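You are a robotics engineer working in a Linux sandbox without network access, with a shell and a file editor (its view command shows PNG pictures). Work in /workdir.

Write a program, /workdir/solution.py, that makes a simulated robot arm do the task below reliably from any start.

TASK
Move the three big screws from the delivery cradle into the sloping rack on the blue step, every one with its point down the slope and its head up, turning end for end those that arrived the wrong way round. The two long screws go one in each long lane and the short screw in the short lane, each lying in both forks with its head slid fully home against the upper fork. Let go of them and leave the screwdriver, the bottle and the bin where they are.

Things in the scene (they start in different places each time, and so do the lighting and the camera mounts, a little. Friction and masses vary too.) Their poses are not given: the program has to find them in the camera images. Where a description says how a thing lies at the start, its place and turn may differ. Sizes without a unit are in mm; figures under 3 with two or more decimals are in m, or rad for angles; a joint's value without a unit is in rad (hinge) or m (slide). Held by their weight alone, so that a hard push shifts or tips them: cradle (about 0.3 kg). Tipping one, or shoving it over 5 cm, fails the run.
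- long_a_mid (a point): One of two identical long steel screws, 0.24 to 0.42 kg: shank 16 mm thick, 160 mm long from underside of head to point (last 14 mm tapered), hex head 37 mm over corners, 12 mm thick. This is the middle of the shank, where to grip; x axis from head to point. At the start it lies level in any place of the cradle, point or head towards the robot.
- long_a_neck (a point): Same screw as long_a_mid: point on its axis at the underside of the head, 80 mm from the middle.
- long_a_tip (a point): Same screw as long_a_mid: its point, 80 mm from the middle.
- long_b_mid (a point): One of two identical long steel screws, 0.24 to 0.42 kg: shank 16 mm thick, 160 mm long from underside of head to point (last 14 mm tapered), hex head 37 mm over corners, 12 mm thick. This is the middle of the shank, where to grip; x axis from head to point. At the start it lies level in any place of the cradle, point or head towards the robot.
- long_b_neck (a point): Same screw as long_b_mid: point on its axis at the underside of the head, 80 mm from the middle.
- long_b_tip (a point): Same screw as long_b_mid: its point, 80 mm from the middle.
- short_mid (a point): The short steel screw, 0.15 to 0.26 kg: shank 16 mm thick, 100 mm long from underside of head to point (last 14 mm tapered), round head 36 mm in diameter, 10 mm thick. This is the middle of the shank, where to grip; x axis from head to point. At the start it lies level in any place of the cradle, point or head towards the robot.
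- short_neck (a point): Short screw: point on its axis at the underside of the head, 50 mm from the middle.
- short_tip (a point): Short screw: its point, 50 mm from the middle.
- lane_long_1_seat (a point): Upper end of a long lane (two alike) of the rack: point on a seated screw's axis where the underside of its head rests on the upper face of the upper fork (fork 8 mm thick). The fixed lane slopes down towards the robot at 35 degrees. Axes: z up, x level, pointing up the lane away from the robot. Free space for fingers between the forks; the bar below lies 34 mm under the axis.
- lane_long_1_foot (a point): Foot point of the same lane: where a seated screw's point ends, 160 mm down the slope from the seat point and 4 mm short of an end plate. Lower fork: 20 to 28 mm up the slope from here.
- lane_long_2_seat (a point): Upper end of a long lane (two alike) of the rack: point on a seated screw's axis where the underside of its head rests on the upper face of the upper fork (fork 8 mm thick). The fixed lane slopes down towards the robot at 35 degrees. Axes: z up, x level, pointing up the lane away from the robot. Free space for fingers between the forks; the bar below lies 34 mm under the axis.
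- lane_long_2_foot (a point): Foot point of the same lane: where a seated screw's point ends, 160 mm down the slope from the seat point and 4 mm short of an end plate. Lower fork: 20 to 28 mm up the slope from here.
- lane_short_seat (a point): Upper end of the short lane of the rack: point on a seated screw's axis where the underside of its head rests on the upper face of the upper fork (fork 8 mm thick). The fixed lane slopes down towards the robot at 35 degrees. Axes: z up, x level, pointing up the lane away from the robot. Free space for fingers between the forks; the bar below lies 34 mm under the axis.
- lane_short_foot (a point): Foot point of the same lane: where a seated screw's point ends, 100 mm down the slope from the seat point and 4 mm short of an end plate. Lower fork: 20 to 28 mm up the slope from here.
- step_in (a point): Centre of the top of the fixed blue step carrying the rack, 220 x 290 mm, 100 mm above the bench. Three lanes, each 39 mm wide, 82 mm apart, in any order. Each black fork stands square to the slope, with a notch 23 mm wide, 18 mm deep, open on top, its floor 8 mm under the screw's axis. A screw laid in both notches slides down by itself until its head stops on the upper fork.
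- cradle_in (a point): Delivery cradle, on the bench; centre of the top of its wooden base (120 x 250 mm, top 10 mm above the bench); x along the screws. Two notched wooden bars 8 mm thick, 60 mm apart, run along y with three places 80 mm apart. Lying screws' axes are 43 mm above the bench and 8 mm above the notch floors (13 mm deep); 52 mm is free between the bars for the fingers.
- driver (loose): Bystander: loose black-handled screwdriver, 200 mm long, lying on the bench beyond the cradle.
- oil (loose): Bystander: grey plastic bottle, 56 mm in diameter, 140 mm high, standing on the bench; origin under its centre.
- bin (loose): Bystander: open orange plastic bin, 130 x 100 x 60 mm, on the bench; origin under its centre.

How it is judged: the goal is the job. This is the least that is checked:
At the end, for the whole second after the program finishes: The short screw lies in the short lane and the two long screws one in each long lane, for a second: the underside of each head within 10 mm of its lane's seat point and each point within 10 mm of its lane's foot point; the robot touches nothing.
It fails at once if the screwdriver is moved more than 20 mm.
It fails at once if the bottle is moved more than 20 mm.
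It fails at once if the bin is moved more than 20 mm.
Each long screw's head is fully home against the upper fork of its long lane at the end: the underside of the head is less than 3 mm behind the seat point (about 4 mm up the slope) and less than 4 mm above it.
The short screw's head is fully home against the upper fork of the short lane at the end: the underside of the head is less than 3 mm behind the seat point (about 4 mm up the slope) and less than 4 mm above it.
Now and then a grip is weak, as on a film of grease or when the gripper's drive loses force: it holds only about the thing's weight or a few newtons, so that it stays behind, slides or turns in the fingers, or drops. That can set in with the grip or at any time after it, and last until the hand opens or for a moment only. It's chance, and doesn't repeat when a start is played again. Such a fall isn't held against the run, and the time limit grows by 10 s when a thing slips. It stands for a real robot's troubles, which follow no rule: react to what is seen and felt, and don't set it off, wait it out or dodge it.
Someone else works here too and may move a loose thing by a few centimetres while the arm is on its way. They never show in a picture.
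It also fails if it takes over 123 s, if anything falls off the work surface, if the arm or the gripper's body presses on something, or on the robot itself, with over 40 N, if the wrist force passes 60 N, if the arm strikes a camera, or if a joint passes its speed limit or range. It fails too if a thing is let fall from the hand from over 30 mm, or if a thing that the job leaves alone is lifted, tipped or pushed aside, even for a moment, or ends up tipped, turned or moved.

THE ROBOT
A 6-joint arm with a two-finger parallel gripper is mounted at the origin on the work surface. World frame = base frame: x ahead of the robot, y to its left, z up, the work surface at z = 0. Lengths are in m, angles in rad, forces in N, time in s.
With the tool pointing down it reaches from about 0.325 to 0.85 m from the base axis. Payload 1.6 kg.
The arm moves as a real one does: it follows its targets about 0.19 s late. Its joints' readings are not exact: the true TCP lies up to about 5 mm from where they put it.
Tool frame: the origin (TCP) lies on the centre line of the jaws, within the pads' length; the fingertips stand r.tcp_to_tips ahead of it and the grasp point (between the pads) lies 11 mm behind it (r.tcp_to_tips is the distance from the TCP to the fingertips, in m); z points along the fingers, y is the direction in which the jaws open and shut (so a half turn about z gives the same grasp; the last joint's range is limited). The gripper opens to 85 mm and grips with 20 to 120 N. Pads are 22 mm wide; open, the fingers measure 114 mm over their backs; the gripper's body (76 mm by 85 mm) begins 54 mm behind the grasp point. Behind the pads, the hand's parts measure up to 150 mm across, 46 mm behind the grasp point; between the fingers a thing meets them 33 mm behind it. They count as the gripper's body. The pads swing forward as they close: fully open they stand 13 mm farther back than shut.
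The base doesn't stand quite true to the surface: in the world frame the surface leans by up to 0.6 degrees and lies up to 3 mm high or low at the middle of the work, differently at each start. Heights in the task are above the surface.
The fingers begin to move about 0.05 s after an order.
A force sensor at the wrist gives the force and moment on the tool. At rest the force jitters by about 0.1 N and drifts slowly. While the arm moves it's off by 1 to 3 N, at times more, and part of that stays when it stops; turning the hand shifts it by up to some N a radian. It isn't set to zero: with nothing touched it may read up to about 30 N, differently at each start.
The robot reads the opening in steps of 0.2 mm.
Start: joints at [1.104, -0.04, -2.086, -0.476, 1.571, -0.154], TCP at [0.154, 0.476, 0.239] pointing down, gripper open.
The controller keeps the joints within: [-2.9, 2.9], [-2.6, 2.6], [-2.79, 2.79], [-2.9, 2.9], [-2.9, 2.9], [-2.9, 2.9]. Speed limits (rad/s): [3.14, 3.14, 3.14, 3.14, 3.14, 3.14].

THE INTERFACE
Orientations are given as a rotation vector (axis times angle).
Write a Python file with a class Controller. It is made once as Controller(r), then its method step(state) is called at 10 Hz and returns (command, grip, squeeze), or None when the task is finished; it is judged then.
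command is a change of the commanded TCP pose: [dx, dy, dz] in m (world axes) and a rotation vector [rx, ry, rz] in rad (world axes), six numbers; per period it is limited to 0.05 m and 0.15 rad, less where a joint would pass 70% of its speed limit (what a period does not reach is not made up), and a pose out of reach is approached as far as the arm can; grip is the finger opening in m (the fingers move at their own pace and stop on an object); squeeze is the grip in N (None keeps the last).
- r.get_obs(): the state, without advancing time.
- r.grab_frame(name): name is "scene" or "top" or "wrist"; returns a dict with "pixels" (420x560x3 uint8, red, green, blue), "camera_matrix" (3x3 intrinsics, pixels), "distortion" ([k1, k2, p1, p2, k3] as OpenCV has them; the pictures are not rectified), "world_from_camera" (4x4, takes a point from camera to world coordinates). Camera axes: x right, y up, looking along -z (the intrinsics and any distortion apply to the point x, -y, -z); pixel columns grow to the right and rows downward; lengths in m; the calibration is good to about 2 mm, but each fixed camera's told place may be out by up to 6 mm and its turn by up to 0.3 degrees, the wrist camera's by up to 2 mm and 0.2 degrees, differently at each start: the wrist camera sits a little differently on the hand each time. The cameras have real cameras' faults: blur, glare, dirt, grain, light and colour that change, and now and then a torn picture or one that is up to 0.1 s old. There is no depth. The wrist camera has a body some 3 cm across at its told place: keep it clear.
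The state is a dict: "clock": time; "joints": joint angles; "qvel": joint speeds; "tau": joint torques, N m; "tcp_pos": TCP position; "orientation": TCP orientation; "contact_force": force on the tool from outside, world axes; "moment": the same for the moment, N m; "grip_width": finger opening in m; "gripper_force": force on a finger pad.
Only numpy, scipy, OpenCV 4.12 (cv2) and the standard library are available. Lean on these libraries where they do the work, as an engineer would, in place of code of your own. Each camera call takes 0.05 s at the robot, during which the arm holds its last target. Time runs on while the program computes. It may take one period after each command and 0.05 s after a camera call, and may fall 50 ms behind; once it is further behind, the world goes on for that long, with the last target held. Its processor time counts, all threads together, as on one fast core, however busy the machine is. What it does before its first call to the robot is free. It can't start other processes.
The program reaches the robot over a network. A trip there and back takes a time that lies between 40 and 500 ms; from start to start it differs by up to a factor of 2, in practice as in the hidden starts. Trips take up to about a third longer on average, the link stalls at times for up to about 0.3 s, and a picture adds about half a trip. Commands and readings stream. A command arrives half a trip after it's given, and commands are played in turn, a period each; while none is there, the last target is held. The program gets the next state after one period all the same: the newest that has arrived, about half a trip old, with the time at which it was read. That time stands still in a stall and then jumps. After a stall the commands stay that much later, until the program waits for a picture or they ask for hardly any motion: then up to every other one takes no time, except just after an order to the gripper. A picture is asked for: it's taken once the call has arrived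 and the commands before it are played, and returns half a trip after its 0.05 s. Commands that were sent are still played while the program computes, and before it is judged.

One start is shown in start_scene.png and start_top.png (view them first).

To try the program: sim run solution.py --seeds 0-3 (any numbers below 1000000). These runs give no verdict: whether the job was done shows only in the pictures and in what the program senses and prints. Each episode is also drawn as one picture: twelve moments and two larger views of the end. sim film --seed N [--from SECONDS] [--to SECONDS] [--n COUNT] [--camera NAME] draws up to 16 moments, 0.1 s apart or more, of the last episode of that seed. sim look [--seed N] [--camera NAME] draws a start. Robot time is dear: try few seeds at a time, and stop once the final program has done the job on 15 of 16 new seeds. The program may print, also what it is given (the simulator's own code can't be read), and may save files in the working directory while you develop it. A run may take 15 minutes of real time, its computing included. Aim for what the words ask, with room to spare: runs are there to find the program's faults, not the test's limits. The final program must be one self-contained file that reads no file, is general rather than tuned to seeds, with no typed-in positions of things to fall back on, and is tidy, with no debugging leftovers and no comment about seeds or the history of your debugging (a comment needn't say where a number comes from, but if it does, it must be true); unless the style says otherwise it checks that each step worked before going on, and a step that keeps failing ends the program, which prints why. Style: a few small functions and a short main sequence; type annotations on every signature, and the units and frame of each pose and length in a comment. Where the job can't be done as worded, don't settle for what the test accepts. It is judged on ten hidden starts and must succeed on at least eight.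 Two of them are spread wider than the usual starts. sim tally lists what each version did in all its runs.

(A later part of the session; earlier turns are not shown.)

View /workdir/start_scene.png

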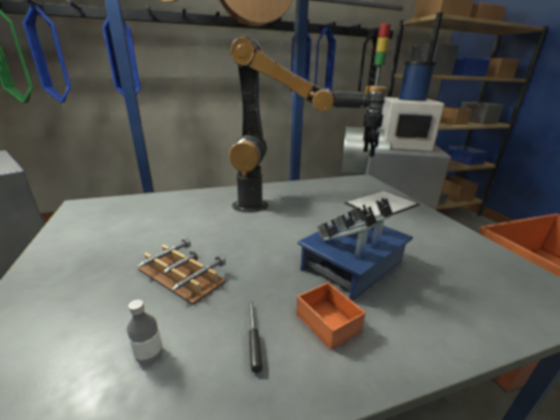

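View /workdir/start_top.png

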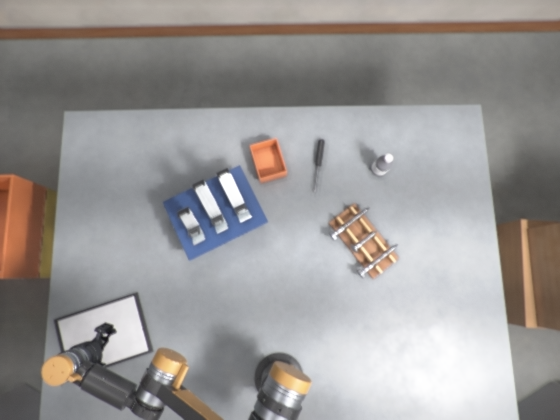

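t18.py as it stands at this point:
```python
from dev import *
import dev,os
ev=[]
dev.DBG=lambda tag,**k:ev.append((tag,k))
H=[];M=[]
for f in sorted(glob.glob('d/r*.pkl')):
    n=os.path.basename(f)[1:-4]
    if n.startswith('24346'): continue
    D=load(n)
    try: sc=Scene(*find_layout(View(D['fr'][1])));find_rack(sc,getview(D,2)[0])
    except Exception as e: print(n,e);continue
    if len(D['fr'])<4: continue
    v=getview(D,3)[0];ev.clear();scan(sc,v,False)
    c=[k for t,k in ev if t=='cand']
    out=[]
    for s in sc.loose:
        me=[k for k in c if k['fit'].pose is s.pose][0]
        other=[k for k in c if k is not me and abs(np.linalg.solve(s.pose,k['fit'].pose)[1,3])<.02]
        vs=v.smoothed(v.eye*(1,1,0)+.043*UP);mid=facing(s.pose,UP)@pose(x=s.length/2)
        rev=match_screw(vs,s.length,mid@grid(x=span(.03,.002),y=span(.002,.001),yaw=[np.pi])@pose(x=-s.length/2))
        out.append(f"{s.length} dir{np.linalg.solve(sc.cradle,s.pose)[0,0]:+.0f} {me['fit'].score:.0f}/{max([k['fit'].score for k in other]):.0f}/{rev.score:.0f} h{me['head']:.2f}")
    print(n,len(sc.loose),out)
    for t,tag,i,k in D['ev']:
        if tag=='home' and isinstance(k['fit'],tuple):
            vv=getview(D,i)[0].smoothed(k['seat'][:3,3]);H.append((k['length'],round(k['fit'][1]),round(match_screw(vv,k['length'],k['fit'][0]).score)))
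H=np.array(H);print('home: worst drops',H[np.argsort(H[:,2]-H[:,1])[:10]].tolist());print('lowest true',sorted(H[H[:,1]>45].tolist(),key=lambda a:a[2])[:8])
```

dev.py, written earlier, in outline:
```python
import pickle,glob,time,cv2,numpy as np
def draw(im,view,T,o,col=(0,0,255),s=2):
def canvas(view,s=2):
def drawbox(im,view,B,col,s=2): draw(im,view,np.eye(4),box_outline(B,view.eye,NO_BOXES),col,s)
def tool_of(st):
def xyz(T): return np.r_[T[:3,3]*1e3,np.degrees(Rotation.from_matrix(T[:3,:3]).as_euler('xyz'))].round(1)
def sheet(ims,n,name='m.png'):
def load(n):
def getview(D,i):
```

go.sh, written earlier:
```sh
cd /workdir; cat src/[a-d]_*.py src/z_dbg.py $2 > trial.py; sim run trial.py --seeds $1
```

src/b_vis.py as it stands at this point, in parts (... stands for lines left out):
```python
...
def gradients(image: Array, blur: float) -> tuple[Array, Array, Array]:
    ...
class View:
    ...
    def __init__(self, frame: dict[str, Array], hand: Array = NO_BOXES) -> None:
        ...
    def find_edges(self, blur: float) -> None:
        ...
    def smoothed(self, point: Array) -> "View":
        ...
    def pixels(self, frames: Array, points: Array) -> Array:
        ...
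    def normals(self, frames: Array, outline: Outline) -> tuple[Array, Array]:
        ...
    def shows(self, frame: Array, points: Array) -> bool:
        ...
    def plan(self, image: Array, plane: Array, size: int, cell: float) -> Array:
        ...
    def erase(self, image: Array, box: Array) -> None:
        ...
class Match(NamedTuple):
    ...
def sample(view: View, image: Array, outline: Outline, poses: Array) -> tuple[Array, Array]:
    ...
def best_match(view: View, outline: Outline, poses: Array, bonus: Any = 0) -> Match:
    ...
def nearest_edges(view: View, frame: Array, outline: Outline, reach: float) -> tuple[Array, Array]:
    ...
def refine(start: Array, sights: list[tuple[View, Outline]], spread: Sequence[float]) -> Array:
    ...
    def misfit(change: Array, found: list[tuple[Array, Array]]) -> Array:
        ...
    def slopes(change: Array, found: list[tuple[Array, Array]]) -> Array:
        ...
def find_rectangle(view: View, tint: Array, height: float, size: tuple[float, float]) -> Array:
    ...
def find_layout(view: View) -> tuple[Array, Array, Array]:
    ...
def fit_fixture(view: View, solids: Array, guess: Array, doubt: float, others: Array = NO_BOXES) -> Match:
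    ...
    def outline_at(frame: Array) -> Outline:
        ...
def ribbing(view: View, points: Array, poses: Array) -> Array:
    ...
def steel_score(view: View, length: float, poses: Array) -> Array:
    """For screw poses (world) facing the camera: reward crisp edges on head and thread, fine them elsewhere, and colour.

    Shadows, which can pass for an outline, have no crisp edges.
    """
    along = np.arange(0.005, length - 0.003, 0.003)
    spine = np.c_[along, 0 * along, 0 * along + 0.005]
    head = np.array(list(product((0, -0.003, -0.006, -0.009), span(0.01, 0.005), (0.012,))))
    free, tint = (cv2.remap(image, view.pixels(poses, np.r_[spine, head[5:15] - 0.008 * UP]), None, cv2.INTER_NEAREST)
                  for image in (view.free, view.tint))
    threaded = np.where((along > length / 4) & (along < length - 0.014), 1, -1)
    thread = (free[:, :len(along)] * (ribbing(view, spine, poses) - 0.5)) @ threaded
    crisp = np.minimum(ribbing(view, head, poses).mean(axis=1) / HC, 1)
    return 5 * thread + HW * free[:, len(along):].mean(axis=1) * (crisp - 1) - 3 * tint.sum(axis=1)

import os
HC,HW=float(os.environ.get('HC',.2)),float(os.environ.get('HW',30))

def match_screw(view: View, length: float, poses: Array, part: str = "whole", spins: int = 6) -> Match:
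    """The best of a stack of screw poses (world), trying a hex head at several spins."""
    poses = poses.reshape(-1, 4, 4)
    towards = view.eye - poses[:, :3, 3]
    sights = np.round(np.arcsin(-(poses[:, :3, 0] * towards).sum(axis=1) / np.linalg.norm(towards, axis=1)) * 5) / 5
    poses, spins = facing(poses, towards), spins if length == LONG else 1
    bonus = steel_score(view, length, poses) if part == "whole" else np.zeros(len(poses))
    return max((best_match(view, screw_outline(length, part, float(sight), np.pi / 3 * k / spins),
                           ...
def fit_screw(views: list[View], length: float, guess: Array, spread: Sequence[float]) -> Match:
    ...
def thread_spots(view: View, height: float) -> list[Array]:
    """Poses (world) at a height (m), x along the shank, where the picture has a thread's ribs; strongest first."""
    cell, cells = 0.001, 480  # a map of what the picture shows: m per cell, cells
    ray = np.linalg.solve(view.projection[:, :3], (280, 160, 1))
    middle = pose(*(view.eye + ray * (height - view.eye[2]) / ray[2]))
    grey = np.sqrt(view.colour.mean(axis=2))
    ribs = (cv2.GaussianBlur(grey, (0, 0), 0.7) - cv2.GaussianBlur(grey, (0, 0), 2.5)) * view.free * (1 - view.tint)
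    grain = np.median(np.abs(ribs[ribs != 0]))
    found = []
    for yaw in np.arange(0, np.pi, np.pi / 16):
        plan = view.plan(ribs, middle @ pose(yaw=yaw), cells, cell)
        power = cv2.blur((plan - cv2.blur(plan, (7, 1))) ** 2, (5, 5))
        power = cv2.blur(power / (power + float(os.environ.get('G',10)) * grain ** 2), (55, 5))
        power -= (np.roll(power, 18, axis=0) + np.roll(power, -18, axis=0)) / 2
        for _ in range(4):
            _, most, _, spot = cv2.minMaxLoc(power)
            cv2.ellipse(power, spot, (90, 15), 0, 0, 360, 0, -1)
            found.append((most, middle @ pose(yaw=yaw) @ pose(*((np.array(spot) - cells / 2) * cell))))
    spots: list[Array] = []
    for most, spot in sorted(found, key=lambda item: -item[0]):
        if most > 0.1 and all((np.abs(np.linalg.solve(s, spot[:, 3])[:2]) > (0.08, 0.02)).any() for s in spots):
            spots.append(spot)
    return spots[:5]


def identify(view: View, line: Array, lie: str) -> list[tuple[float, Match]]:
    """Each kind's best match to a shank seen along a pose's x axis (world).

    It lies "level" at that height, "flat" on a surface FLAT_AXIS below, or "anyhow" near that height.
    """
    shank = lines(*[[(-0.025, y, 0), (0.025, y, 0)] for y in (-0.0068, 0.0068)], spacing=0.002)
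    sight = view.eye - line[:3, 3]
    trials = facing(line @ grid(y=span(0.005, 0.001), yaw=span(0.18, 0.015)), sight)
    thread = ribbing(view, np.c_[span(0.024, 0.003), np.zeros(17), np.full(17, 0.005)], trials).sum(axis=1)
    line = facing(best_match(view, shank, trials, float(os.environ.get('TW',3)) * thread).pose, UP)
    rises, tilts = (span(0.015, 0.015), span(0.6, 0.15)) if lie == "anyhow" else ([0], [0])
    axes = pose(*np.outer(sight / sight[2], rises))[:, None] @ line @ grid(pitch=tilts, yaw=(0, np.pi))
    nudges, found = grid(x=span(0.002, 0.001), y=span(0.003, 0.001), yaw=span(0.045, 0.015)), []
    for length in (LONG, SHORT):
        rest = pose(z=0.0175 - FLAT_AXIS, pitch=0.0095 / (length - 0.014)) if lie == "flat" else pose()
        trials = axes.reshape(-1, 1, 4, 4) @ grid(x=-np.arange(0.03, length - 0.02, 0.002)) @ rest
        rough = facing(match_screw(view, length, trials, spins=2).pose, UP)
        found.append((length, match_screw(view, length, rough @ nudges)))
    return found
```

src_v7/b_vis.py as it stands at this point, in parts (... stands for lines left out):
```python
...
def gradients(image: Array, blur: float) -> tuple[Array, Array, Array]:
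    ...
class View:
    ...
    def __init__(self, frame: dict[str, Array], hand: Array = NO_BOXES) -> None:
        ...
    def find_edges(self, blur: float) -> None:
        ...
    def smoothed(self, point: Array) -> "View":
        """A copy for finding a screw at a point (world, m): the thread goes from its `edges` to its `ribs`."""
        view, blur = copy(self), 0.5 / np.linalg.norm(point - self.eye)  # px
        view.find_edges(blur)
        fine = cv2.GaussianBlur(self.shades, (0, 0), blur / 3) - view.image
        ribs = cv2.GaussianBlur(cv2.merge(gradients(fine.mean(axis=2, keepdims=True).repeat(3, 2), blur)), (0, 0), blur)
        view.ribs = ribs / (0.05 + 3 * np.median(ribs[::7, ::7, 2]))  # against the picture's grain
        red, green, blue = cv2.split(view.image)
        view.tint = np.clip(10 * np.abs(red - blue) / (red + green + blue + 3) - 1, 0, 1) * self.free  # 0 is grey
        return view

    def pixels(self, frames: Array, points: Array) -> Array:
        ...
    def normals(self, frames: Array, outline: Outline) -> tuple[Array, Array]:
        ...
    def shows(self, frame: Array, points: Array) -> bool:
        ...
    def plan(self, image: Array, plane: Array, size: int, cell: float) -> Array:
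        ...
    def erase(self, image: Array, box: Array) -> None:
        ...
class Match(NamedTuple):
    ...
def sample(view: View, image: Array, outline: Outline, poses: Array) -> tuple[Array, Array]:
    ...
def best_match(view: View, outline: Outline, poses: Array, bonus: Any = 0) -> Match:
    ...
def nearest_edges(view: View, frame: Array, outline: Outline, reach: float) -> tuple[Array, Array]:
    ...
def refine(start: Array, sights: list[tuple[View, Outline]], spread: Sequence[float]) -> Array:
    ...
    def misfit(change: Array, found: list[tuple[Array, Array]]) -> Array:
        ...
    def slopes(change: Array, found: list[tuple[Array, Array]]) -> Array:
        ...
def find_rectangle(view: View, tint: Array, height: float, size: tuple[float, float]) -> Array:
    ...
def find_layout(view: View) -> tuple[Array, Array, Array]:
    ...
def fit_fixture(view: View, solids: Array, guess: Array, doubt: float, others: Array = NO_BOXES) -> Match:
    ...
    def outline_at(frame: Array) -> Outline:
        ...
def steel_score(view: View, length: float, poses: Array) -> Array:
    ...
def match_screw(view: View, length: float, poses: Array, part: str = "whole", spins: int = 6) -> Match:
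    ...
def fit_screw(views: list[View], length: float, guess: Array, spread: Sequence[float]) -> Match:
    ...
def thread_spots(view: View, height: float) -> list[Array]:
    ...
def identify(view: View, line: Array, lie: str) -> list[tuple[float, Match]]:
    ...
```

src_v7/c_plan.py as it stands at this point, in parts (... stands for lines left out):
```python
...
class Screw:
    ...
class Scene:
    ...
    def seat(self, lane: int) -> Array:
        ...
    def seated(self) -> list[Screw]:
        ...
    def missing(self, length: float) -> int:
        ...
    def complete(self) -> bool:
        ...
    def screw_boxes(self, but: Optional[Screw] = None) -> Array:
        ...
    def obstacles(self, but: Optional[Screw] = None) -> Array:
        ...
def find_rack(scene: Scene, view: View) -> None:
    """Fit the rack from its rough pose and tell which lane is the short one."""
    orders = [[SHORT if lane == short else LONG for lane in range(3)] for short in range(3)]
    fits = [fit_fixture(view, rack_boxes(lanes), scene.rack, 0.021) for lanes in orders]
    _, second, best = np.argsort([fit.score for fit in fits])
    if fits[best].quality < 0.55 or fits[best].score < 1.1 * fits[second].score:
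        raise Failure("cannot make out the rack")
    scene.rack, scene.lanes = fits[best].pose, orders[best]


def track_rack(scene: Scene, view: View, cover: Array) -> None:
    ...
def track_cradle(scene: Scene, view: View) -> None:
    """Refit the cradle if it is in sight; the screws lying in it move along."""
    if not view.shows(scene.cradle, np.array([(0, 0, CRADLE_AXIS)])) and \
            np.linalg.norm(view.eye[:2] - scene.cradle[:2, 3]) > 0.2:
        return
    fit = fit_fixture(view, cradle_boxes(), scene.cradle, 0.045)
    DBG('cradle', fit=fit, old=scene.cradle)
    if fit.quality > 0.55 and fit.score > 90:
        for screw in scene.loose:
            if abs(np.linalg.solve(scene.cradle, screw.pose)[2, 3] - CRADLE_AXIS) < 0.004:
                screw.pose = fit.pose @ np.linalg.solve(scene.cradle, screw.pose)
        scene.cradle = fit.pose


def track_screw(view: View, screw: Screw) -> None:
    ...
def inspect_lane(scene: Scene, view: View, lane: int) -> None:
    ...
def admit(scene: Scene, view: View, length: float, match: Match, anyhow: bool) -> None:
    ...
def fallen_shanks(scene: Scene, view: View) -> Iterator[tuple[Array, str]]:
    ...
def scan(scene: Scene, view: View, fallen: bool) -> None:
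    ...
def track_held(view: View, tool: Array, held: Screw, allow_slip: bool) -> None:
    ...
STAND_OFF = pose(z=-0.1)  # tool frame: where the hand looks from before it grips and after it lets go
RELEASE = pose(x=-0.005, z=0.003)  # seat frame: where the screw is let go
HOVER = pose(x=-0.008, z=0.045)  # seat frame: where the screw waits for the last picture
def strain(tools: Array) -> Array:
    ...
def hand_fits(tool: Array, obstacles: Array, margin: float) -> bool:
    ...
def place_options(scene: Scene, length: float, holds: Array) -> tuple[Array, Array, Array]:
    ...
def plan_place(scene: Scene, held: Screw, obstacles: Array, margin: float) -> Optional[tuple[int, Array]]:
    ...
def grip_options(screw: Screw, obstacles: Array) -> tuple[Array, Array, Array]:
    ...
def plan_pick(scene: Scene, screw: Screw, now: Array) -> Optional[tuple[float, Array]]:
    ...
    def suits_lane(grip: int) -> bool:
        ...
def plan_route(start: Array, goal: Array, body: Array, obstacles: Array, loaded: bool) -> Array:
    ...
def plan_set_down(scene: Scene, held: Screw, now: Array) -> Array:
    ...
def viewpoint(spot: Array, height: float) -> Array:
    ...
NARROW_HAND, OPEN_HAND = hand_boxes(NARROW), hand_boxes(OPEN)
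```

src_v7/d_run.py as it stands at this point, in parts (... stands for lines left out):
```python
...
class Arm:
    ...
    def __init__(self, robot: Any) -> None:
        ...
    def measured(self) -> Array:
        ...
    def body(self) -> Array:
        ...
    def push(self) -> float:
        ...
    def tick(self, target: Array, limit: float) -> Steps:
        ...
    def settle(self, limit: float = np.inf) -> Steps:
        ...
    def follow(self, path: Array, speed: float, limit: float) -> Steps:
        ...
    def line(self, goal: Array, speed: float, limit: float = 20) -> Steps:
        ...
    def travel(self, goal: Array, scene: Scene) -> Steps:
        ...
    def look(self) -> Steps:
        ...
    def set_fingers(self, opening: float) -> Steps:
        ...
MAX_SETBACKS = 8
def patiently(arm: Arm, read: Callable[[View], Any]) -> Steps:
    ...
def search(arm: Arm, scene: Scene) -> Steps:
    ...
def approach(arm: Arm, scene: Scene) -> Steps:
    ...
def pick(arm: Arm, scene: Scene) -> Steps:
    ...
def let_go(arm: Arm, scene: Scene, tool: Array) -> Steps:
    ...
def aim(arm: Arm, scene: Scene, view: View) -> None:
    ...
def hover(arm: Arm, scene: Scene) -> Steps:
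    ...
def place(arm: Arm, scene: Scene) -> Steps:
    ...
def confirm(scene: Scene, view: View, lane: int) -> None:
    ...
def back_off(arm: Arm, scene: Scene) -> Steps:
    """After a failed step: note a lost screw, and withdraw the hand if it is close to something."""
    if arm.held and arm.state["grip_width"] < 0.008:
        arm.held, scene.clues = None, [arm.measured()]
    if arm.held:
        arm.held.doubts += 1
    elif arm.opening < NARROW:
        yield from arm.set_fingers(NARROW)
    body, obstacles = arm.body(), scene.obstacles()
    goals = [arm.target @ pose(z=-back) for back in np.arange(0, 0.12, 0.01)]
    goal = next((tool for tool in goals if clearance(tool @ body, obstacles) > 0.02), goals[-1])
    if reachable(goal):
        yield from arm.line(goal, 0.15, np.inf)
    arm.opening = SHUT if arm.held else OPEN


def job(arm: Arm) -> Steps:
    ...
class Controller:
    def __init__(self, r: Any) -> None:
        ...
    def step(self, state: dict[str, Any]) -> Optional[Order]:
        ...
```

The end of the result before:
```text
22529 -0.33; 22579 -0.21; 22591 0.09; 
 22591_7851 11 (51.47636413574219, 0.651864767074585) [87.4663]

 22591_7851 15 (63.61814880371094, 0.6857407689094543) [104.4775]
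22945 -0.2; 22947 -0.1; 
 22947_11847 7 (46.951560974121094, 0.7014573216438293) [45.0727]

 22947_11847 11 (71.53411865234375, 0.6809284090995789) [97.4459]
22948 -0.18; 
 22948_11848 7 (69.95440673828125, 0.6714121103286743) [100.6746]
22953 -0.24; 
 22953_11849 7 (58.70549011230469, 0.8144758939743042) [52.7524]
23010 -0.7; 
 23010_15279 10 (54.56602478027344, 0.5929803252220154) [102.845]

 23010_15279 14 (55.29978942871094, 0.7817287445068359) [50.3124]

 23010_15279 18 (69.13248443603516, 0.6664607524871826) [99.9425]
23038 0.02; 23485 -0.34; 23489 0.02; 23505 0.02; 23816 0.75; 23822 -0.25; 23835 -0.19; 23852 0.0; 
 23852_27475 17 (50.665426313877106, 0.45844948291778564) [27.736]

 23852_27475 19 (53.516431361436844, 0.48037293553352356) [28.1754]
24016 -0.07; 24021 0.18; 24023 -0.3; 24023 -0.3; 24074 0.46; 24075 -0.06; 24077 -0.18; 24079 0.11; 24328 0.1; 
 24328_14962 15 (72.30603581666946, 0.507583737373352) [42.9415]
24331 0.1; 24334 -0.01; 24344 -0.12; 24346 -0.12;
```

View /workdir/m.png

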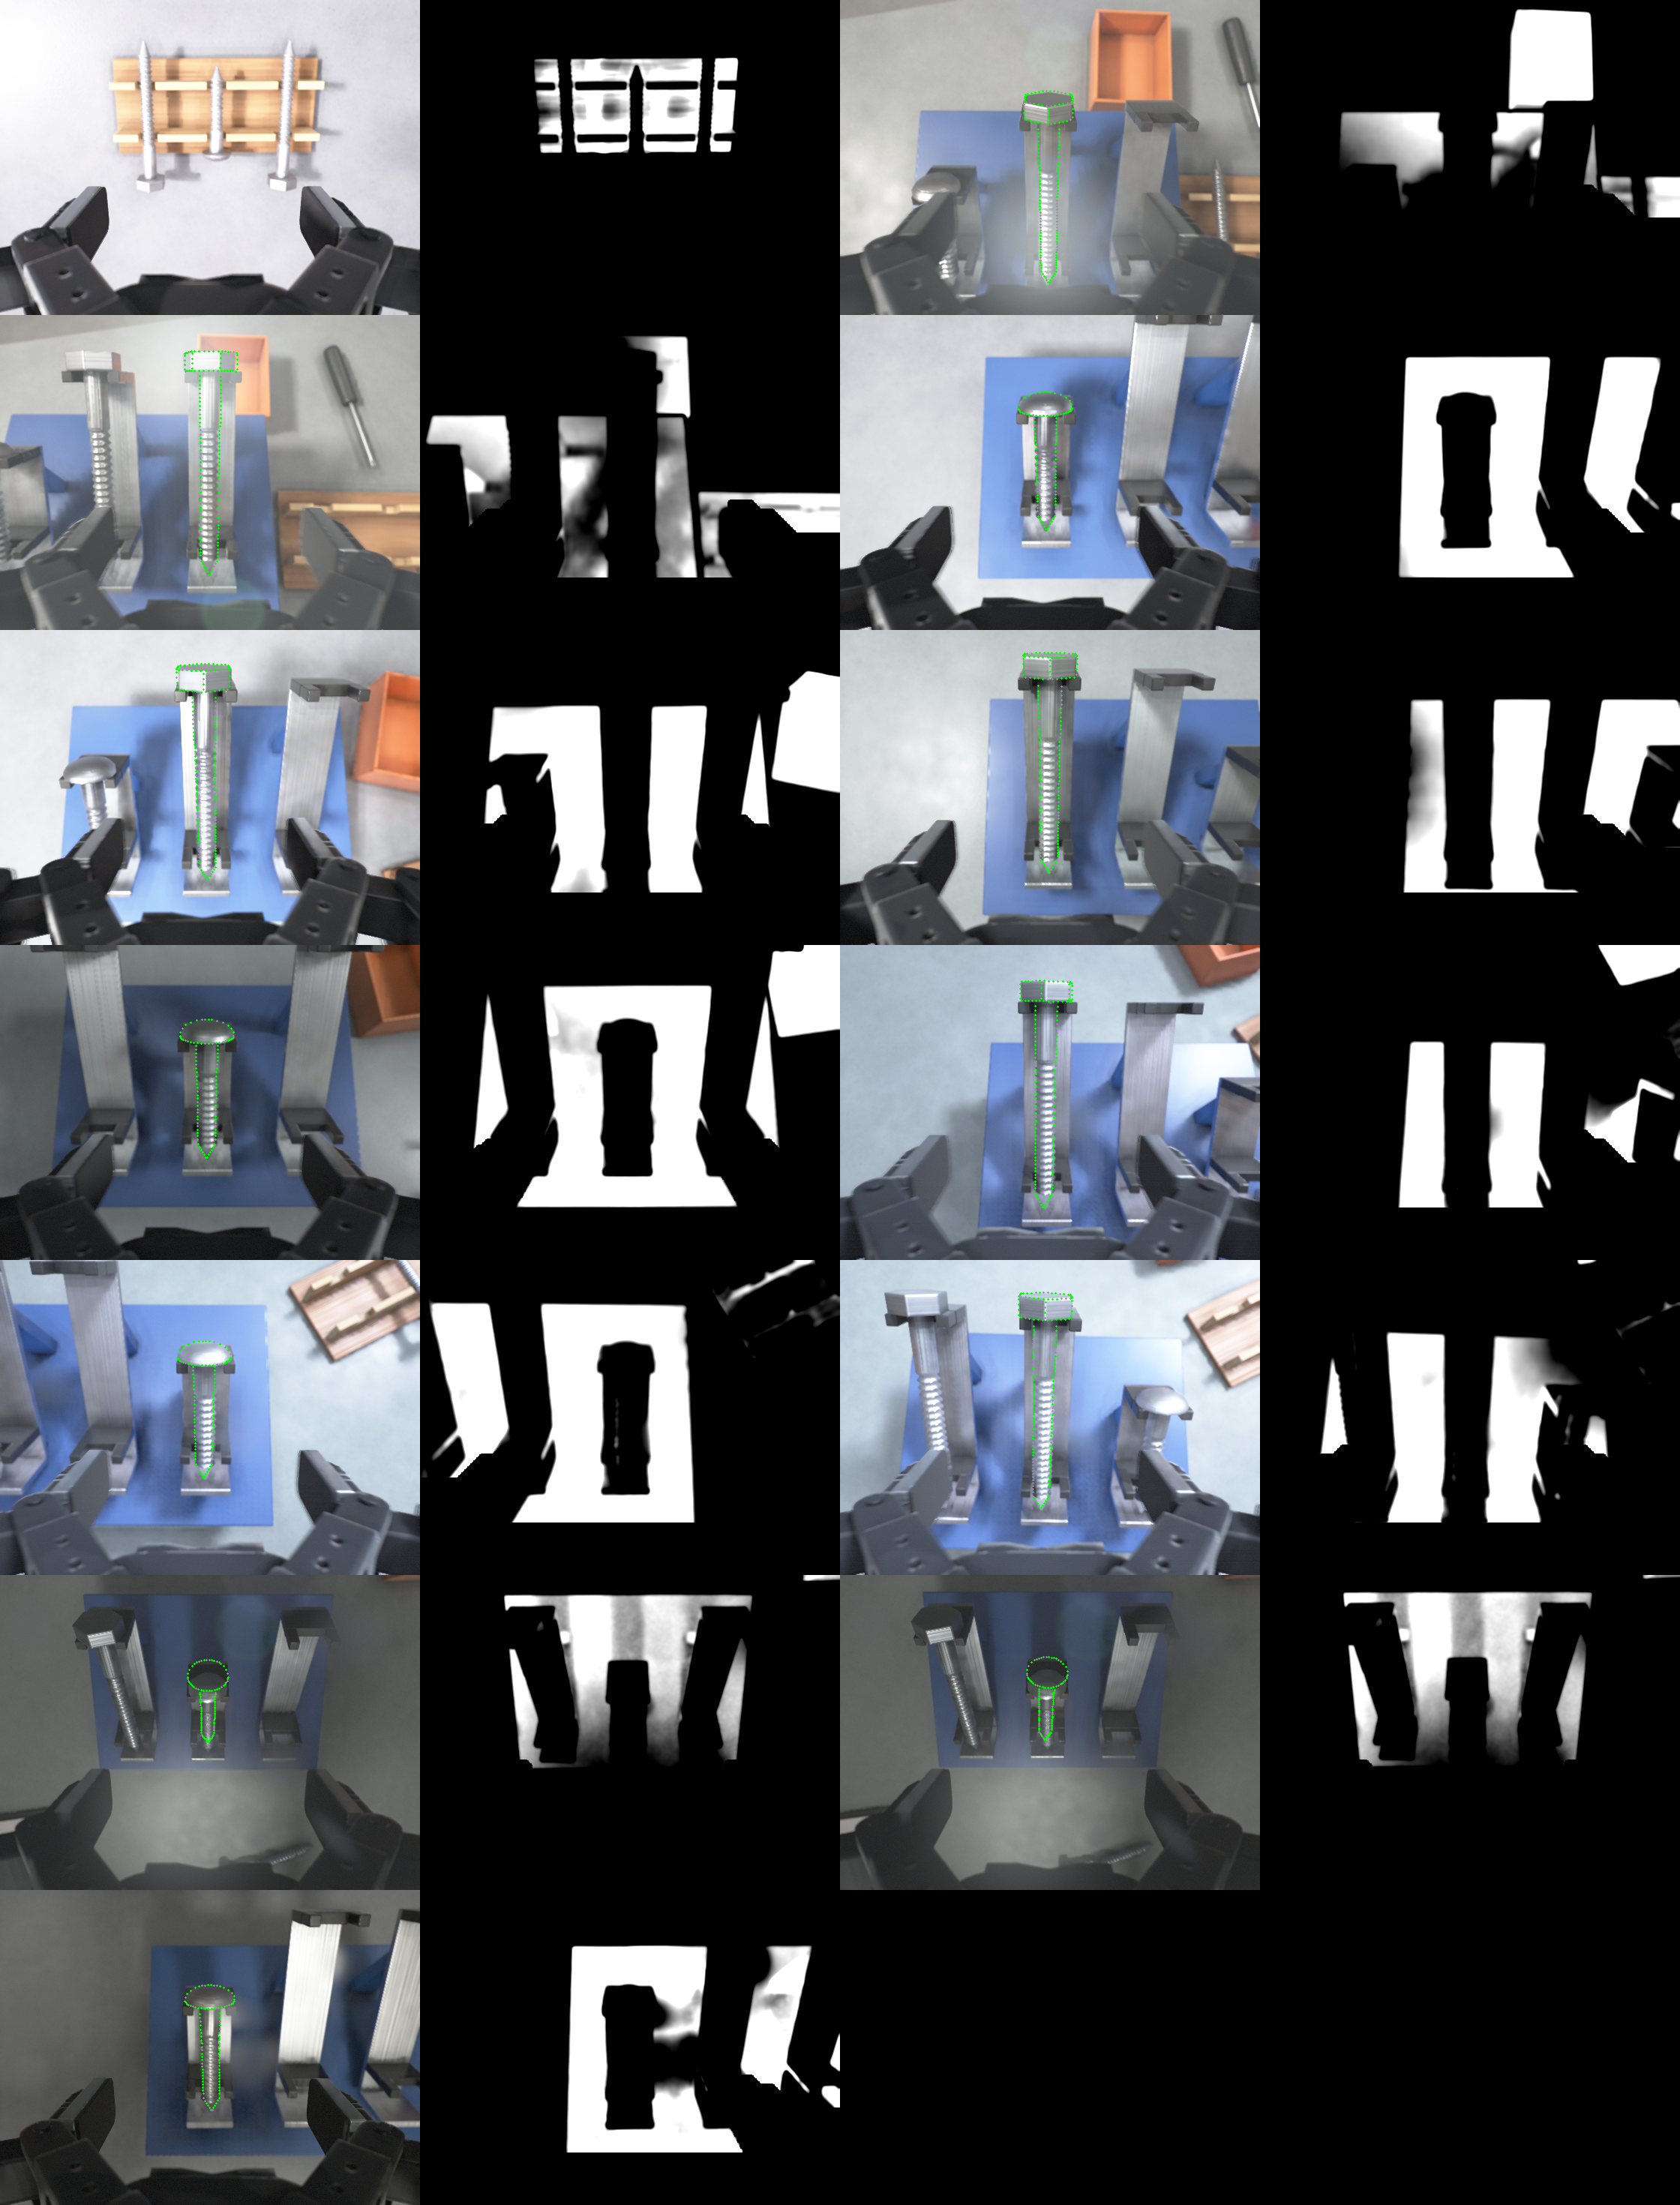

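```bash
cd /workdir && export OMP_NUM_THREADS=1 OPENBLAS_NUM_THREADS=1 && python3 - <<'E'
def sub(f,*pairs):
    s=open('src/'+f).read()
    for a,b in pairs:
        assert s.count(a)==1,(f,a,s.count(a))
        s=s.replace(a,b)
    open('src/'+f,'w').write(s)
sub('b_vis.py',
('''
import os
HC,HW=float(os.environ.get('HC',.2)),float(os.environ.get('HW',30))
''',''),
('/ HC, 1)','/ 0.2, 1)'),('+ HW *','+ 30 *'),("float(os.environ.get('G',10))",'10'),("float(os.environ.get('TW',3))",'3'),
('''    """For screw poses (world) facing the camera: reward crisp edges on head and thread, fine them elsewhere, and colour.

    Shadows, which can pass for an outline, have no crisp edges.
''','''    """Bonus for screw poses (world) facing the camera: grey, with crisp edges on head and thread but not between.

    Shadows, which can pass for an outline, have no crisp edges.
'''),
('''    spine = np.c_[along, 0 * along, 0 * along + 0.005]
''','''    spine = np.c_[along, 0 * along, 0 * along + 0.005]  # screw frame, m, as is head
'''),
('''        view.tint = np.clip(10 * np.abs(red - blue) / (red + green + blue + 3) - 1, 0, 1) * self.free  # 0 is grey
''','''        warmth = 10 * (red - blue) / (red + green + blue + 3)
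        cast = np.clip(np.median(warmth[:250:5, ::5]), -1, 1)  # the light's own colour, if bench fills the picture
        view.tint = np.clip(np.minimum(np.abs(warmth), np.abs(warmth - cast)) - 1, 0, 1) * self.free  # 0 is grey
'''),
('''        cast = np.clip(np.median(warmth[:250:5, ::5]), -1, 1)''','''        cast = np.clip(np.median(warmth[:250:5, ::5]), -0.7, 0.7)'''),
)
sub('c_plan.py',
('''    if fit.quality > 0.55 and fit.score > 90:
''','''    whole = view.shows(fit.pose, np.array([(0, y, CRADLE_AXIS) for y in (-0.11, 0.11)]))
    same_height = abs(fit.pose[2, 3] - scene.cradle[2, 3]) < 0.0045  # a part of it does not tell its height well
    if fit.quality > 0.55 and fit.score > 90 and (whole or same_height):
'''))
sub('d_run.py',
('''        yield from arm.line(goal, 0.15, np.inf)
    arm.opening = SHUT''','''        yield from arm.line(goal, 0.15, np.inf)
    yield from arm.settle()
    arm.opening = SHUT'''))
E
sed -n '/^def steel_score/,/^def match_screw/p;/^def thread_spots/,$p' src/b_vis.py; python3 t16.py scan | cut -c1-70 | grep -v OK; python3 t18.py | cut -c1-110| awk '{print $2}' | sort | uniq -c; python3 t12.py; python3 - <<'E'
from dev import *
import os
for f in sorted(glob.glob('d/r*.pkl')):
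    n=os.path.basename(f)[1:-4];D=load(n)
    e=[(i,k) for t,tag,i,k in D['ev'] if tag=='cradle']
    if e: i,k=e[0];print(n[:5],getview(D,i)[0].shows(k['fit'][0],np.array([(0,y,CRADLE_AXIS) for y in (-.11,.11)])),round(k['fit'][0][2,3]*1e3,1),end='; ')
E
```

```text
def steel_score(view: View, length: float, poses: Array) -> Array:
    """Bonus for screw poses (world) facing the camera: grey, with crisp edges on head and thread but not between.

    Shadows, which can pass for an outline, have no crisp edges.
    """
    along = np.arange(0.005, length - 0.003, 0.003)
    spine = np.c_[along, 0 * along, 0 * along + 0.005]  # screw frame, m, as is head
    head = np.array(list(product((0, -0.003, -0.006, -0.009), span(0.01, 0.005), (0.012,))))
    free, tint = (cv2.remap(image, view.pixels(poses, np.r_[spine, head[5:15] - 0.008 * UP]), None, cv2.INTER_NEAREST)
                  for image in (view.free, view.tint))
    threaded = np.where((along > length / 4) & (along < length - 0.014), 1, -1)
    thread = (free[:, :len(along)] * (ribbing(view, spine, poses) - 0.5)) @ threaded
    crisp = np.minimum(ribbing(view, head, poses).mean(axis=1) / 0.2, 1)
    return 5 * thread + 30 * free[:, len(along):].mean(axis=1) * (crisp - 1) - 3 * tint.sum(axis=1)

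def match_screw(view: View, length: float, poses: Array, part: str = "whole", spins: int = 6) -> Match:
def thread_spots(view: View, height: float) -> list[Array]:
    """Poses (world) at a height (m), x along the shank, where the picture has a thread's ribs; strongest first."""
    cell, cells = 0.001, 480  # a map of what the picture shows: m per cell, cells
    ray = np.linalg.solve(view.projection[:, :3], (280, 160, 1))
    middle = pose(*(view.eye + ray * (height - view.eye[2]) / ray[2]))
    grey = np.sqrt(view.colour.mean(axis=2))
    ribs = (cv2.GaussianBlur(grey, (0, 0), 0.7) - cv2.GaussianBlur(grey, (0, 0), 2.5)) * view.free * (1 - view.tint)
    grain = np.median(np.abs(ribs[ribs != 0]))
    found = []
    for yaw in np.arange(0, np.pi, np.pi / 16):
        plan = view.plan(ribs, middle @ pose(yaw=yaw), cells, cell)
        power = cv2.blur((plan - cv2.blur(plan, (7, 1))) ** 2, (5, 5))
        power = cv2.blur(power / (power + 10 * grain ** 2), (55, 5))
        power -= (np.roll(power, 18, axis=0) + np.roll(power, -18, axis=0)) / 2
        for _ in range(4):
            _, most, _, spot = cv2.minMaxLoc(power)
            cv2.ellipse(power, spot, (90, 15), 0, 0, 360, 0, -1)
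            found.append((most, middle @ pose(yaw=yaw) @ pose(*((np.array(spot) - cells / 2) * cell))))
    spots: list[Array] = []
    for most, spot in sorted(found, key=lambda item: -item[0]):
        if most > 0.1 and all((np.abs(np.linalg.solve(s, spot[:, 3])[:2]) > (0.08, 0.02)).any() for s in spots):
            spots.append(spot)
    return spots[:5]


def identify(view: View, line: Array, lie: str) -> list[tuple[float, Match]]:
    """Each kind's best match to a shank seen along a pose's x axis (world).

    It lies "level" at that height, "flat" on a surface FLAT_AXIS below, or "anyhow" near that height.
    """
    shank = lines(*[[(-0.025, y, 0), (0.025, y, 0)] for y in (-0.0068, 0.0068)], spacing=0.002)
    sight = view.eye - line[:3, 3]
    trials = facing(line @ grid(y=span(0.005, 0.001), yaw=span(0.18, 0.015)), sight)
    thread = ribbing(view, np.c_[span(0.024, 0.003), np.zeros(17), np.full(17, 0.005)], trials).sum(axis=1)
    line = facing(best_match(view, shank, trials, 3 * thread).pose, UP)
    rises, tilts = (span(0.015, 0.015), span(0.6, 0.15)) if lie == "anyhow" else ([0], [0])
    axes = pose(*np.outer(sight / sight[2], rises))[:, None] @ line @ grid(pitch=tilts, yaw=(0, np.pi))
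    nudges, found = grid(x=span(0.002, 0.001), y=span(0.003, 0.001), yaw=span(0.045, 0.015)), []
    for length in (LONG, SHORT):
        rest = pose(z=0.0175 - FLAT_AXIS, pitch=0.0095 / (length - 0.014)) if lie == "flat" else pose()
        trials = axes.reshape(-1, 1, 4, 4) @ grid(x=-np.arange(0.03, length - 0.02, 0.002)) @ rest
        rough = facing(match_screw(view, length, trials, spins=2).pose, UP)
        found.append((length, match_screw(view, length, rough @ nudges)))
    return found


33 0.1 BAD 0.1 [6.  7.7 3.4] 101 0.71 0.44 spots [array([  13.3,    5.
48 0.1 BAD 0.1 [ 1.8  4.  -5. ] 70 0.41 0.23 spots [array([ 4. ,  2.5,
54 0.1 BAD 0.1 [ 2.   4.5 -5.9] 72 0.41 0.22 spots [array([ 3. ,  2.6,
25 28
     28 3
      1 true
      1 worst
23485 6 -0.005741416944099749
   cradle [ 3.1  0.3 -3.  -0.   0.   0. ] 75 0.86
   cand 0.1 [ 426.2 -338.8   11.8    0.     6.3   18.1] 81 0.48 head 0.33 False -0.003
  t 0.55 3 0
   track [ 432.  -338.    11.8    0.     6.3   19.7] 82 0.52
   plan (np.float64(1.6635987755983), array([  32.,    0.,    0., -180.,   10., -180.]))
23485 13 -0.005741416944099749
   cradle [-0.2 -1.4 -1.3 -0.   0.  -0.2] 56 1.05
   cand 0.16 [458.5 -84.8  11.8   0.    3.7  87.4] 130 0.69 head 0.57 False -0.014
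   cand 0.1 [462.7 -78.9  11.5   0.    6.3  90. ] 59 0.52 head 0.27 False -0.004
  t 1.15 0 1
23485 18 -0.005741416944099749
   cradle [-0.6 -4.6 -0.5 -0.   0.1 -0.1] 169 1.07
   cand 0.16 [461.5 -91.   11.2   0.    3.7  88.3] 138 0.55 head 0.43 False -0.014
  t 0.71 1 0
   track [460.  -86.   11.2   0.1   3.7  88.6] 96 0.54
   plan (np.float64(2.065318788057306), array([  54.,   -0.,    0., -180.,   10., -180.]))
23505 6 -0.005089377707237785
   cradle [ 3.   0.3 -0.6 -0.  -0.   0.1] 78 0.76
   cand 0.1 [ 309.  -453.7   12.4    0.     6.3   -0. ] 73 0.47 head 0.27 False -0.003
  t 0.64 3 0
   track [ 312.5 -458.2   12.5    0.     6.3   -0. ] 88 0.55
   plan (np.float64(1.5635987755983), array([ 32.,  -0.,   0., 180.,  10., 180.]))
23505 13 -0.005089377707237785
   cand 0.16 [514.1  31.5  12.5   0.    3.7 134.1] 67 0.58 head 0.5 False -0.015
  t 0.58 1 0
   plan None
23505 18 -0.005089377707237785
   cand 0.16 [511.2  29.   12.4   0.    3.7 132.4] 54 0.8 head 0.0 False -0.012
   cand 0.16 [491.7  48.1 -37.2   0.  -34.4 131.4] 57 0.78 head 0.67 True -0.055
  t 0.76 0 1
23505 23 -0.005089377707237785
   cand 0.16 [513.   32.5  12.4   0.    3.7 133.3] 99 0.63 head 0.54 False -0.015
  t 0.99 1 0
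   plan None
23505 26 -0.005089377707237785
   cand 0.16 [511.4  30.   12.3   0.    3.7 132.4] 91 0.7 head 0.47 False -0.013
  t 0.94 1 0
   plan None
23816 True -6.5; 23822 True -7.3; 23835 True -1.4; 23852 True -3.7; 24016 True 0.4; 24021 True -2.4; 24023 True -2.6; 24023 True -7.1; 24074 True -4.3; 24075 True -7.5; 24077 True -4.5; 24079 True -7.0; 24328 True -5.3; 24331 True -3.7; 24334 True -6.1; 24344 True -6.1; 24346 True -6.1;
```

```bash
cd /workdir && python3 - <<'E'
def sub(f,*pairs):
    s=open('src/'+f).read()
    for a,b in pairs:
        assert s.count(a)==1,(f,a,s.count(a))
        s=s.replace(a,b)
    open('src/'+f,'w').write(s)
sub('b_vis.py',('grain = np.median(np.abs(ribs[ribs != 0]))','grain = max(np.median(np.abs(ribs[view.free > 0])), 0.005)'),
('''- 3 * tint.sum(axis=1)

def''','''- 3 * tint.sum(axis=1)


def'''))
sub('c_plan.py',('''    scene.rack, scene.lanes = fits[best].pose, orders[best]
''','''    scene.rack, scene.lanes = fits[best].pose, orders[best]
    scene.cradle[2, 3] = scene.rack[2, 3]  # they stand on the same bench
'''))
E
export OMP_NUM_THREADS=1 OPENBLAS_NUM_THREADS=1; python3 t16.py scan | cut -c1-70 | grep -v OK; unset OMP_NUM_THREADS OPENBLAS_NUM_THREADS; bash go.sh 31,32,34,35 inj.py
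```

```text
33 0.1 BAD 0.1 [6.  7.7 3.4] 101 0.71 0.44 spots [array([  13.3,    5.
48 0.1 BAD 0.1 [ 1.8  4.  -5. ] 70 0.41 0.23 spots [array([ 4. ,  2.5,
54 0.1 BAD 0.1 [ 2.   4.5 -5.9] 72 0.41 0.22 spots [array([ 3. ,  2.6,
25 28
seed 31: ran (99.82 s, 7.38 s of it while the program computed)
  peaks (forces smoothed over 0.04 s; joint_speed as a share of its limit): {'wrist_N': 4.29, 'joint_speed': 0.48}
  printed:
    pads [2.  0.6 0. ] 1.33
    10.7 pick 0.1 [ 475.7 -189.4   39.4   -0.1    8.7] tool in screw [ 43.9   0.  -10.8 180.   10.  180. ] q [-2.234  2.477]
    Setback at 21.8 s: the screw sat badly in the fingers and was put down.
    26.2 cand 0.1 [ 430.1 -341.6   11.     0.     6.3   14.7] 76 0.47 head 0.3 False -0.003
    30.9 pick 0.1 [ 431.  -340.1   11.1    6.3   19. ] tool in screw [ 32.   0.   0. 180.  10. 180.] q [-2.108  2.033]
    43.8 home [-0.7  0.6  0.  -0.9  0.   1. ] 75 0.52
    48.0 pick 0.16 [ 430.1 -116.2   38.6   -0.     9.3] tool in screw [ 70.   0. -11. 180.   0. 180.] q [-2.27   2.621]
    60.8 home [ 0.  -0.6  0.1 -0.4 -0.   0.7] 182 0.72
    65.0 pick 0.16 [415.7 -38.   39.4   0.    9.2] tool in screw [  70.    0.  -11. -180.    0. -180.] q [-2.346  2.767]
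    INJECT drop 72.8 [0.568 0.161 0.235]
    73.7 held 0.16 exp [ 69.   0. -11.   0.] near [63.  -2.5 -7.  -0. ] 5 0.33 far [ 9.9  0.  13.2 58.4] 9 0.41
    Setback at 74.0 s: the screw slipped out of the hand.
    77.5 home [ 2.  -4.   0.1 -2.   0.   2. ] 3 0.29
    77.5 home [-0.7 -1.2  0.1 -0.9 -0.   0.4] 143 0.76
    77.5 home [ 0.1  0.1  0.  -0.3  0.  -0.6] 87 0.85
    77.5 cand 0.16 [323.7  32.6  13.6   0.    3.7  32.8] 85 0.7 head 0.0 False -0.003
    77.5 cand 0.16 [322.7  33.9  13.6   0.    3.7  32. ] 85 0.68 head 0.0 False -0.003
    80.7 cand 0.16 [342.2  41.2  12.6   0.    3.7  33.7] 146 0.63 head 0.48 False -0.003
    85.6 pick 0.16 [341.3  43.5  12.6   3.7  32.8] tool in screw [ 54.   0.   0. 180.   0. 180.] q [-2.586  2.579]
    98.2 home [-0.  -0.9  0.   0.4  0.  -0. ] 189 0.83
    Done: all three screws are home.
    weak [(73.2, 0)] maxpush 4.264769006670866
    cpu 6.6 /workdir/d/r24734_24036.pkl
seed 32: ran (116.02 s, 13.72 s of it while the program computed)
  peaks (forces smoothed over 0.04 s; joint_speed as a share of its limit): {'wrist_N': 4.34, 'joint_speed': 0.51}
  printed:
    pads [ 1.  -1.2 -1. ] 1.33
    11.8 pick 0.1 [ 417.9 -182.5   40.7    0.   -16.6] tool in screw [  41.9    0.   -10.8 -180.    10.  -180. ] q [-2.406  2.858]
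    Setback at 24.7 s: the screw sat badly in the fingers and was put down.
    29.6 cand 0.1 [ 296.9 -359.1   15.1   -0.     6.3    5.2] 67 0.46 head 0.34 False -0.003
    track [ 299.7 -360.4   15.1    0.     6.3    8.5] 73 0.51
    34.6 pick 0.1 [ 299.7 -360.4   15.1    6.3    8.5] tool in screw [  32.    0.    0. -180.   10. -180.] q [-2.365  1.988]
    49.1 home [-1.2  0.9  0.   0.1  0.   0.3] 90 0.63
    53.9 pick 0.16 [ 363.6 -249.2   41.     0.   -16.5] tool in screw [ 73.9   0.9 -10.8 174.9  10.  179.1] q [-2.351  2.674]
    72.6 home [-0.4 -0.7 -0.1  0.5 -0.   0.9] 173 0.63
    77.4 pick 0.16 [409.8 -98.   41.2   0.  -12.8] tool in screw [  73.8    1.1  -10.8  174.9   10.  -176.9] q [-2.412  2.869]
    INJECT drop 85.5 [0.417 0.125 0.245]
    Setback at 86.4 s: the screw slipped out of the hand.
    90.2 home [-0.1 -0.1  0.1  0.3 -0.   0.5] 191 0.76
    90.2 home [-0.1 -3.2 -0.   1.  -0.  -1.1] -32 0.11
    90.2 home [-0.3 -0.2 -0.1  0.9  0.  -1.5] 96 0.75
    93.6 cand 0.16 [177.1 194.2  15.7   0.    3.7 -90. ] 160 0.69 head 0.67 False -0.003
    Setback at 93.6 s: no way to grip a screw.
    97.3 cand 0.16 [178.8 190.7  15.6   0.    3.7 -89.1] 173 0.74 head 0.73 False -0.003
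    Setback at 97.3 s: no way to grip a screw.
    100.4 cand 0.16 [179.1 190.6  15.5   0.    3.7 -89.1] 174 0.75 head 0.76 False -0.003
    Setback at 100.4 s: no way to grip a screw.
    103.4 cand 0.16 [179.  190.   15.5   0.    3.7 -89.1] 172 0.73 head 0.75 False -0.003
    Setback at 103.4 s: no way to grip a screw.
    106.8 cand 0.16 [178.8 190.4  15.5  -0.    3.7 -89.1] 166 0.72 head 0.74 False -0.003
    Setback at 106.8 s: no way to grip a screw.
    110.1 cand 0.16 [179.6 190.9  15.5   0.    3.7 -89.1] 172 0.75 head 0.73 False -0.003
    Setback at 110.1 s: no way to grip a screw.
    113.3 cand 0.16 [179.3 191.   15.7   0.    3.7 -89.1] 172 0.74 head 0.74 False -0.003
    Gave up: no way to grip a screw.
    weak [(86.0, 0), (86.3, 0)] maxpush 5.51577895143758
    cpu 12.2 /workdir/d/r24750_24037.pkl
seed 34: ran (122.1 s, 8.62 s of it while the program computed)
  peaks (forces smoothed over 0.04 s; joint_speed as a share of its limit): {'wrist_N': 3.77, 'joint_speed': 0.51}
  printed:
    pads [ 0.  -1.6  0. ] 1.32
    11.2 cradle [ 6.8  2.2  0.9  0.  -0.   0. ] 97 0.75
    13.4 pick 0.16 [ 333.6 -273.4   36.8    0.1  -37.7] tool in screw [ 74.    2.8 -10.6 165.    0.  180. ] q [-2.269  2.854]
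    Setback at 25.5 s: the screw sat badly in the fingers and was put down.
    30.0 cand 0.16 [ 186.4 -413.3   11.2    0.     3.7   -7. ] 165 0.6 head 0.46 False -0.003
    34.9 pick 0.16 [ 193.4 -408.2   11.2    3.7   -6.2] tool in screw [ 54.   0.   0. 180.  10. 180.] q [-2.392  2.014]
    Setback at 39.4 s: the screw slipped out of the hand.
    44.5 cand 0.16 [ 189.6 -409.6   11.1    0.     3.7   -7. ] 166 0.62 head 0.45 False -0.003
    49.2 pick 0.16 [ 195.5 -404.2   11.2    3.7   -6.5] tool in screw [  54.    0.   -0. -180.    0. -180.] q [-2.335  2.095]
    63.3 home [-0.2 -0.2 -0.1  0.3 -0.  -0.1] 167 0.69
    67.1 pick 0.16 [ 431.6 -149.4   37.4    0.   -38. ] tool in screw [  77.    -1.1   -5.8 -169.8    9.8  177.8] q [-2.261 -2.878]
    INJECT drop 74.7 [0.553 0.201 0.224]
    75.5 held 0.16 exp [ 75.3  -1.4 -18.3  -9.3] near [ 73.7  -2.1 -22.1  -9.3] -2 0.20 far [61.3 -1.1 -4.2 -5.9] 19 0.50
    76.5 held 0.16 exp [ 75.3  -1.4 -18.3  -9.3] near [ 73.6  -4.1 -22.1  -9.3] 0 0.25 far [61.3 -1.1 -4.2 -5.9] 20 0.51
    Setback at 76.5 s: the screw has moved in the fingers.
    80.3 home [-4.1 -0.2  0.   1.5  0.  -3.1] -1 0.13
    80.3 home [-0.5  1.7 -0.  -1.8 -0.   1.8] -31 0.11
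    80.3 home [-0.1 -0.7 -0.   0.  -0.1 -0.3] 207 0.89
    80.3 cand 0.16 [272.8 204.8  11.6  -0.    3.7  -9.5] 132 0.77 head 0.29 False -0.003
    83.4 cand 0.16 [278.1 204.8  11.7  -0.    3.7 -10.4] 153 0.57 head 0.44 False -0.003
    88.2 pick 0.16 [281.8 203.9  11.7   3.7 -10.9] tool in screw [ 54.3   0.    2.  180.  -10.  180. ] q [-2.51  -2.698]
    101.3 home [ 0.2  1.2 -0.  -0.   0.  -0.6] 157 0.64
    106.1 pick 0.1 [ 410.4 -231.6   36.7    0.6  -37.9] tool in screw [  41.7    4.6  -10.   155.     0.  -176. ] q [-2.244  2.867]
    120.5 home [-0.5  1.   0.2  0.5 -0.   0.1] 100 0.64
    Done: all three screws are home.
    weak [(39.2, 0), (75.8, 0)] maxpush 4.198087684442285
    cpu 7.9 /workdir/d/r24761_24038.pkl
seed 35: stopped at 133.01 s: out of time (133.01 s, 14.26 s of it while the program computed)
  peaks (forces smoothed over 0.04 s; joint_speed as a share of its limit): {'wrist_N': 9.75, 'joint_speed': 0.51}
  printed:
    pads [ 0.  -0.4  2. ] 1.28
    10.5 cradle [ 5.8 -0.6  1.5  0.1 -0.  -0.2] 119 0.74
    10.5 pick 0.1 [ 428.9 -204.4   37.6    0.1  -14.4] tool in screw [ 47.9   0.  -10.8 180.   10.  180. ] q [-2.328  2.799]
    Setback at 22.6 s: the screw sat badly in the fingers and was put down.
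    27.0 cand 0.1 [ 350.1 -424.4   12.5    0.     6.3    4.4] 79 0.56 head 0.35 False -0.003
    31.7 pick 0.1 [ 355.7 -423.6   12.5    6.3    7.5] tool in screw [  32.    0.   -0. -180.   10. -180.] q [-2.095  2.029]
    44.5 home [-0.2  0.7  0.3  0.5 -0.  -0.4] 78 0.75
    48.9 pick 0.16 [ 378.2 -272.9   37.8    0.3  -15.5] tool in screw [  74.   -0.  -11. -180.    0. -180.] q [-2.183  2.693]
    62.1 home [-0.   0.4 -0.   0.6 -0.   0.2] 190 0.88
    66.5 pick 0.16 [ 418.9 -118.7   38.6    0.4  -15.2] tool in screw [  75.9    1.   -11.   175.     0.  -176. ] q [-2.255  2.878]
    INJECT drop 73.8 [0.383 0.22  0.254]
    Setback at 74.6 s: the screw slipped out of the hand.
    78.3 home [ 0.4  1.  -0.  -1.3  0.   1.7] 43 0.74
    78.3 home [-1.9 -2.7  0.   1.2 -0.  -1.1] -31 0.12
    78.3 home [-0.1  0.5  0.1  0.4 -0.  -0.2] 87 0.85
    78.3 cand 0.16 [ 425.   337.9   12.4    0.     3.7 -166.2] 85 0.53 head 0.2 False -0.035
    78.3 cand 0.16 [260.3 595.   12.5   0.    3.7 -77.1] 50 1.03 head 0.67 False -0.003
    80.8 cand 0.16 [ 467.1  331.1   12.3    0.     3.7 -166.2] 127 0.58 head 0.28 False -0.035
    83.2 home [ 0.   0.9  0.   1.  -0.   1. ] 41 0.8
    83.2 home [-1.5 -2.4  0.   1.1 -0.  -1.3] -25 0.13
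    83.2 home [-0.1  0.6  0.1  0.3 -0.  -0. ] 94 0.87
    83.2 cand 0.16 [ 424.6  337.4   12.4    0.     3.7 -166.2] 91 0.53 head 0.22 False -0.035
    86.0 cand 0.16 [ 443.7  367.6   12.3    0.     3.7 -165.3] 95 0.69 head 0.0 False -0.035
    89.0 cand 0.16 [285.4 496.5  12.3  -0.    3.7 108.1] 75 0.89 head 0.54 False -0.003
    track [285.9 496.3  11.9   0.    3.7 107.5] 68 0.76
    100.7 pick 0.16 [285.9 496.3  11.9   3.7 107.5] tool in screw [  54.    0.    0. -180.   10. -180.] q [-1.989  2.225]
    Setback at 103.5 s: the fingers did not close on the shank.
    111.3 cand 0.16 [222.7 707.2  12.3  -0.    3.7 -74.4] 63 1.01 head 0.65 False -0.003
    111.3 cand 0.16 [ 422.1  260.4   12.4    0.     3.7 -169.6] 46 0.65 head 0.0 False -0.034
    116.8 cand 0.16 [ 477.4  321.8   12.3    0.     3.7 -167. ] 83 0.66 head 0.0 False -0.035
    119.5 home [ 0.2  0.9  0.1  1.  -0.  -0. ] 45 0.76
    119.5 home [-1.6 -2.3 -0.   1.1 -0.  -1.3] -29 0.13
    119.5 home [-0.2  0.6  0.1  0.3 -0.  -0.2] 81 0.88
    119.5 cand 0.16 [ 423.1  338.7   12.3    0.     3.7 -165.3] 93 0.52 head 0.15 False -0.035
    119.5 cand 0.16 [259.4 596.9  12.3   0.    3.7 -77.1] 43 1.05 head 0.76 False -0.003
    weak [(52.2, 14), (74.4, 0)] maxpush 10.30756829577999
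    cpu 10.7 /workdir/d/r24751_24039.pkl
    122.2 cand 0.16 [ 462.9  336.8  112.3    0.     3.7 -166.2] 148 0.76 head 0.88 False 0.0
    122.2 cand 0.16 [ 454.6  338.8  179.9    0.    25.8 -164.5] 143 0.76 head 0.66 True 0.011
    122.2 cand 0.16 [ 453.8  329.2   12.5    0.     3.7 -165.3] 99 0.51 head 0.06 False -0.035
    124.7 cand 0.16 [ 460.5  335.6  112.3    0.     3.7 -166.2] 148 0.64 head 0.74 False 0.0
    127.2 pick 0.16 [ 460.9  336.6  112.4    3.7 -166.3] tool in screw [  60.    0.    0. -180.    0. -180.] q [-2.267  0.294]
seed 31 drawn, picture: /workdir/pics/film_36_31.png
seed 32 drawn, picture: /workdir/pics/film_36_32.png
seed 34 drawn, picture: /workdir/pics/film_36_34.png
seed 35 drawn, picture: /workdir/pics/film_36_35.png
4 run
```

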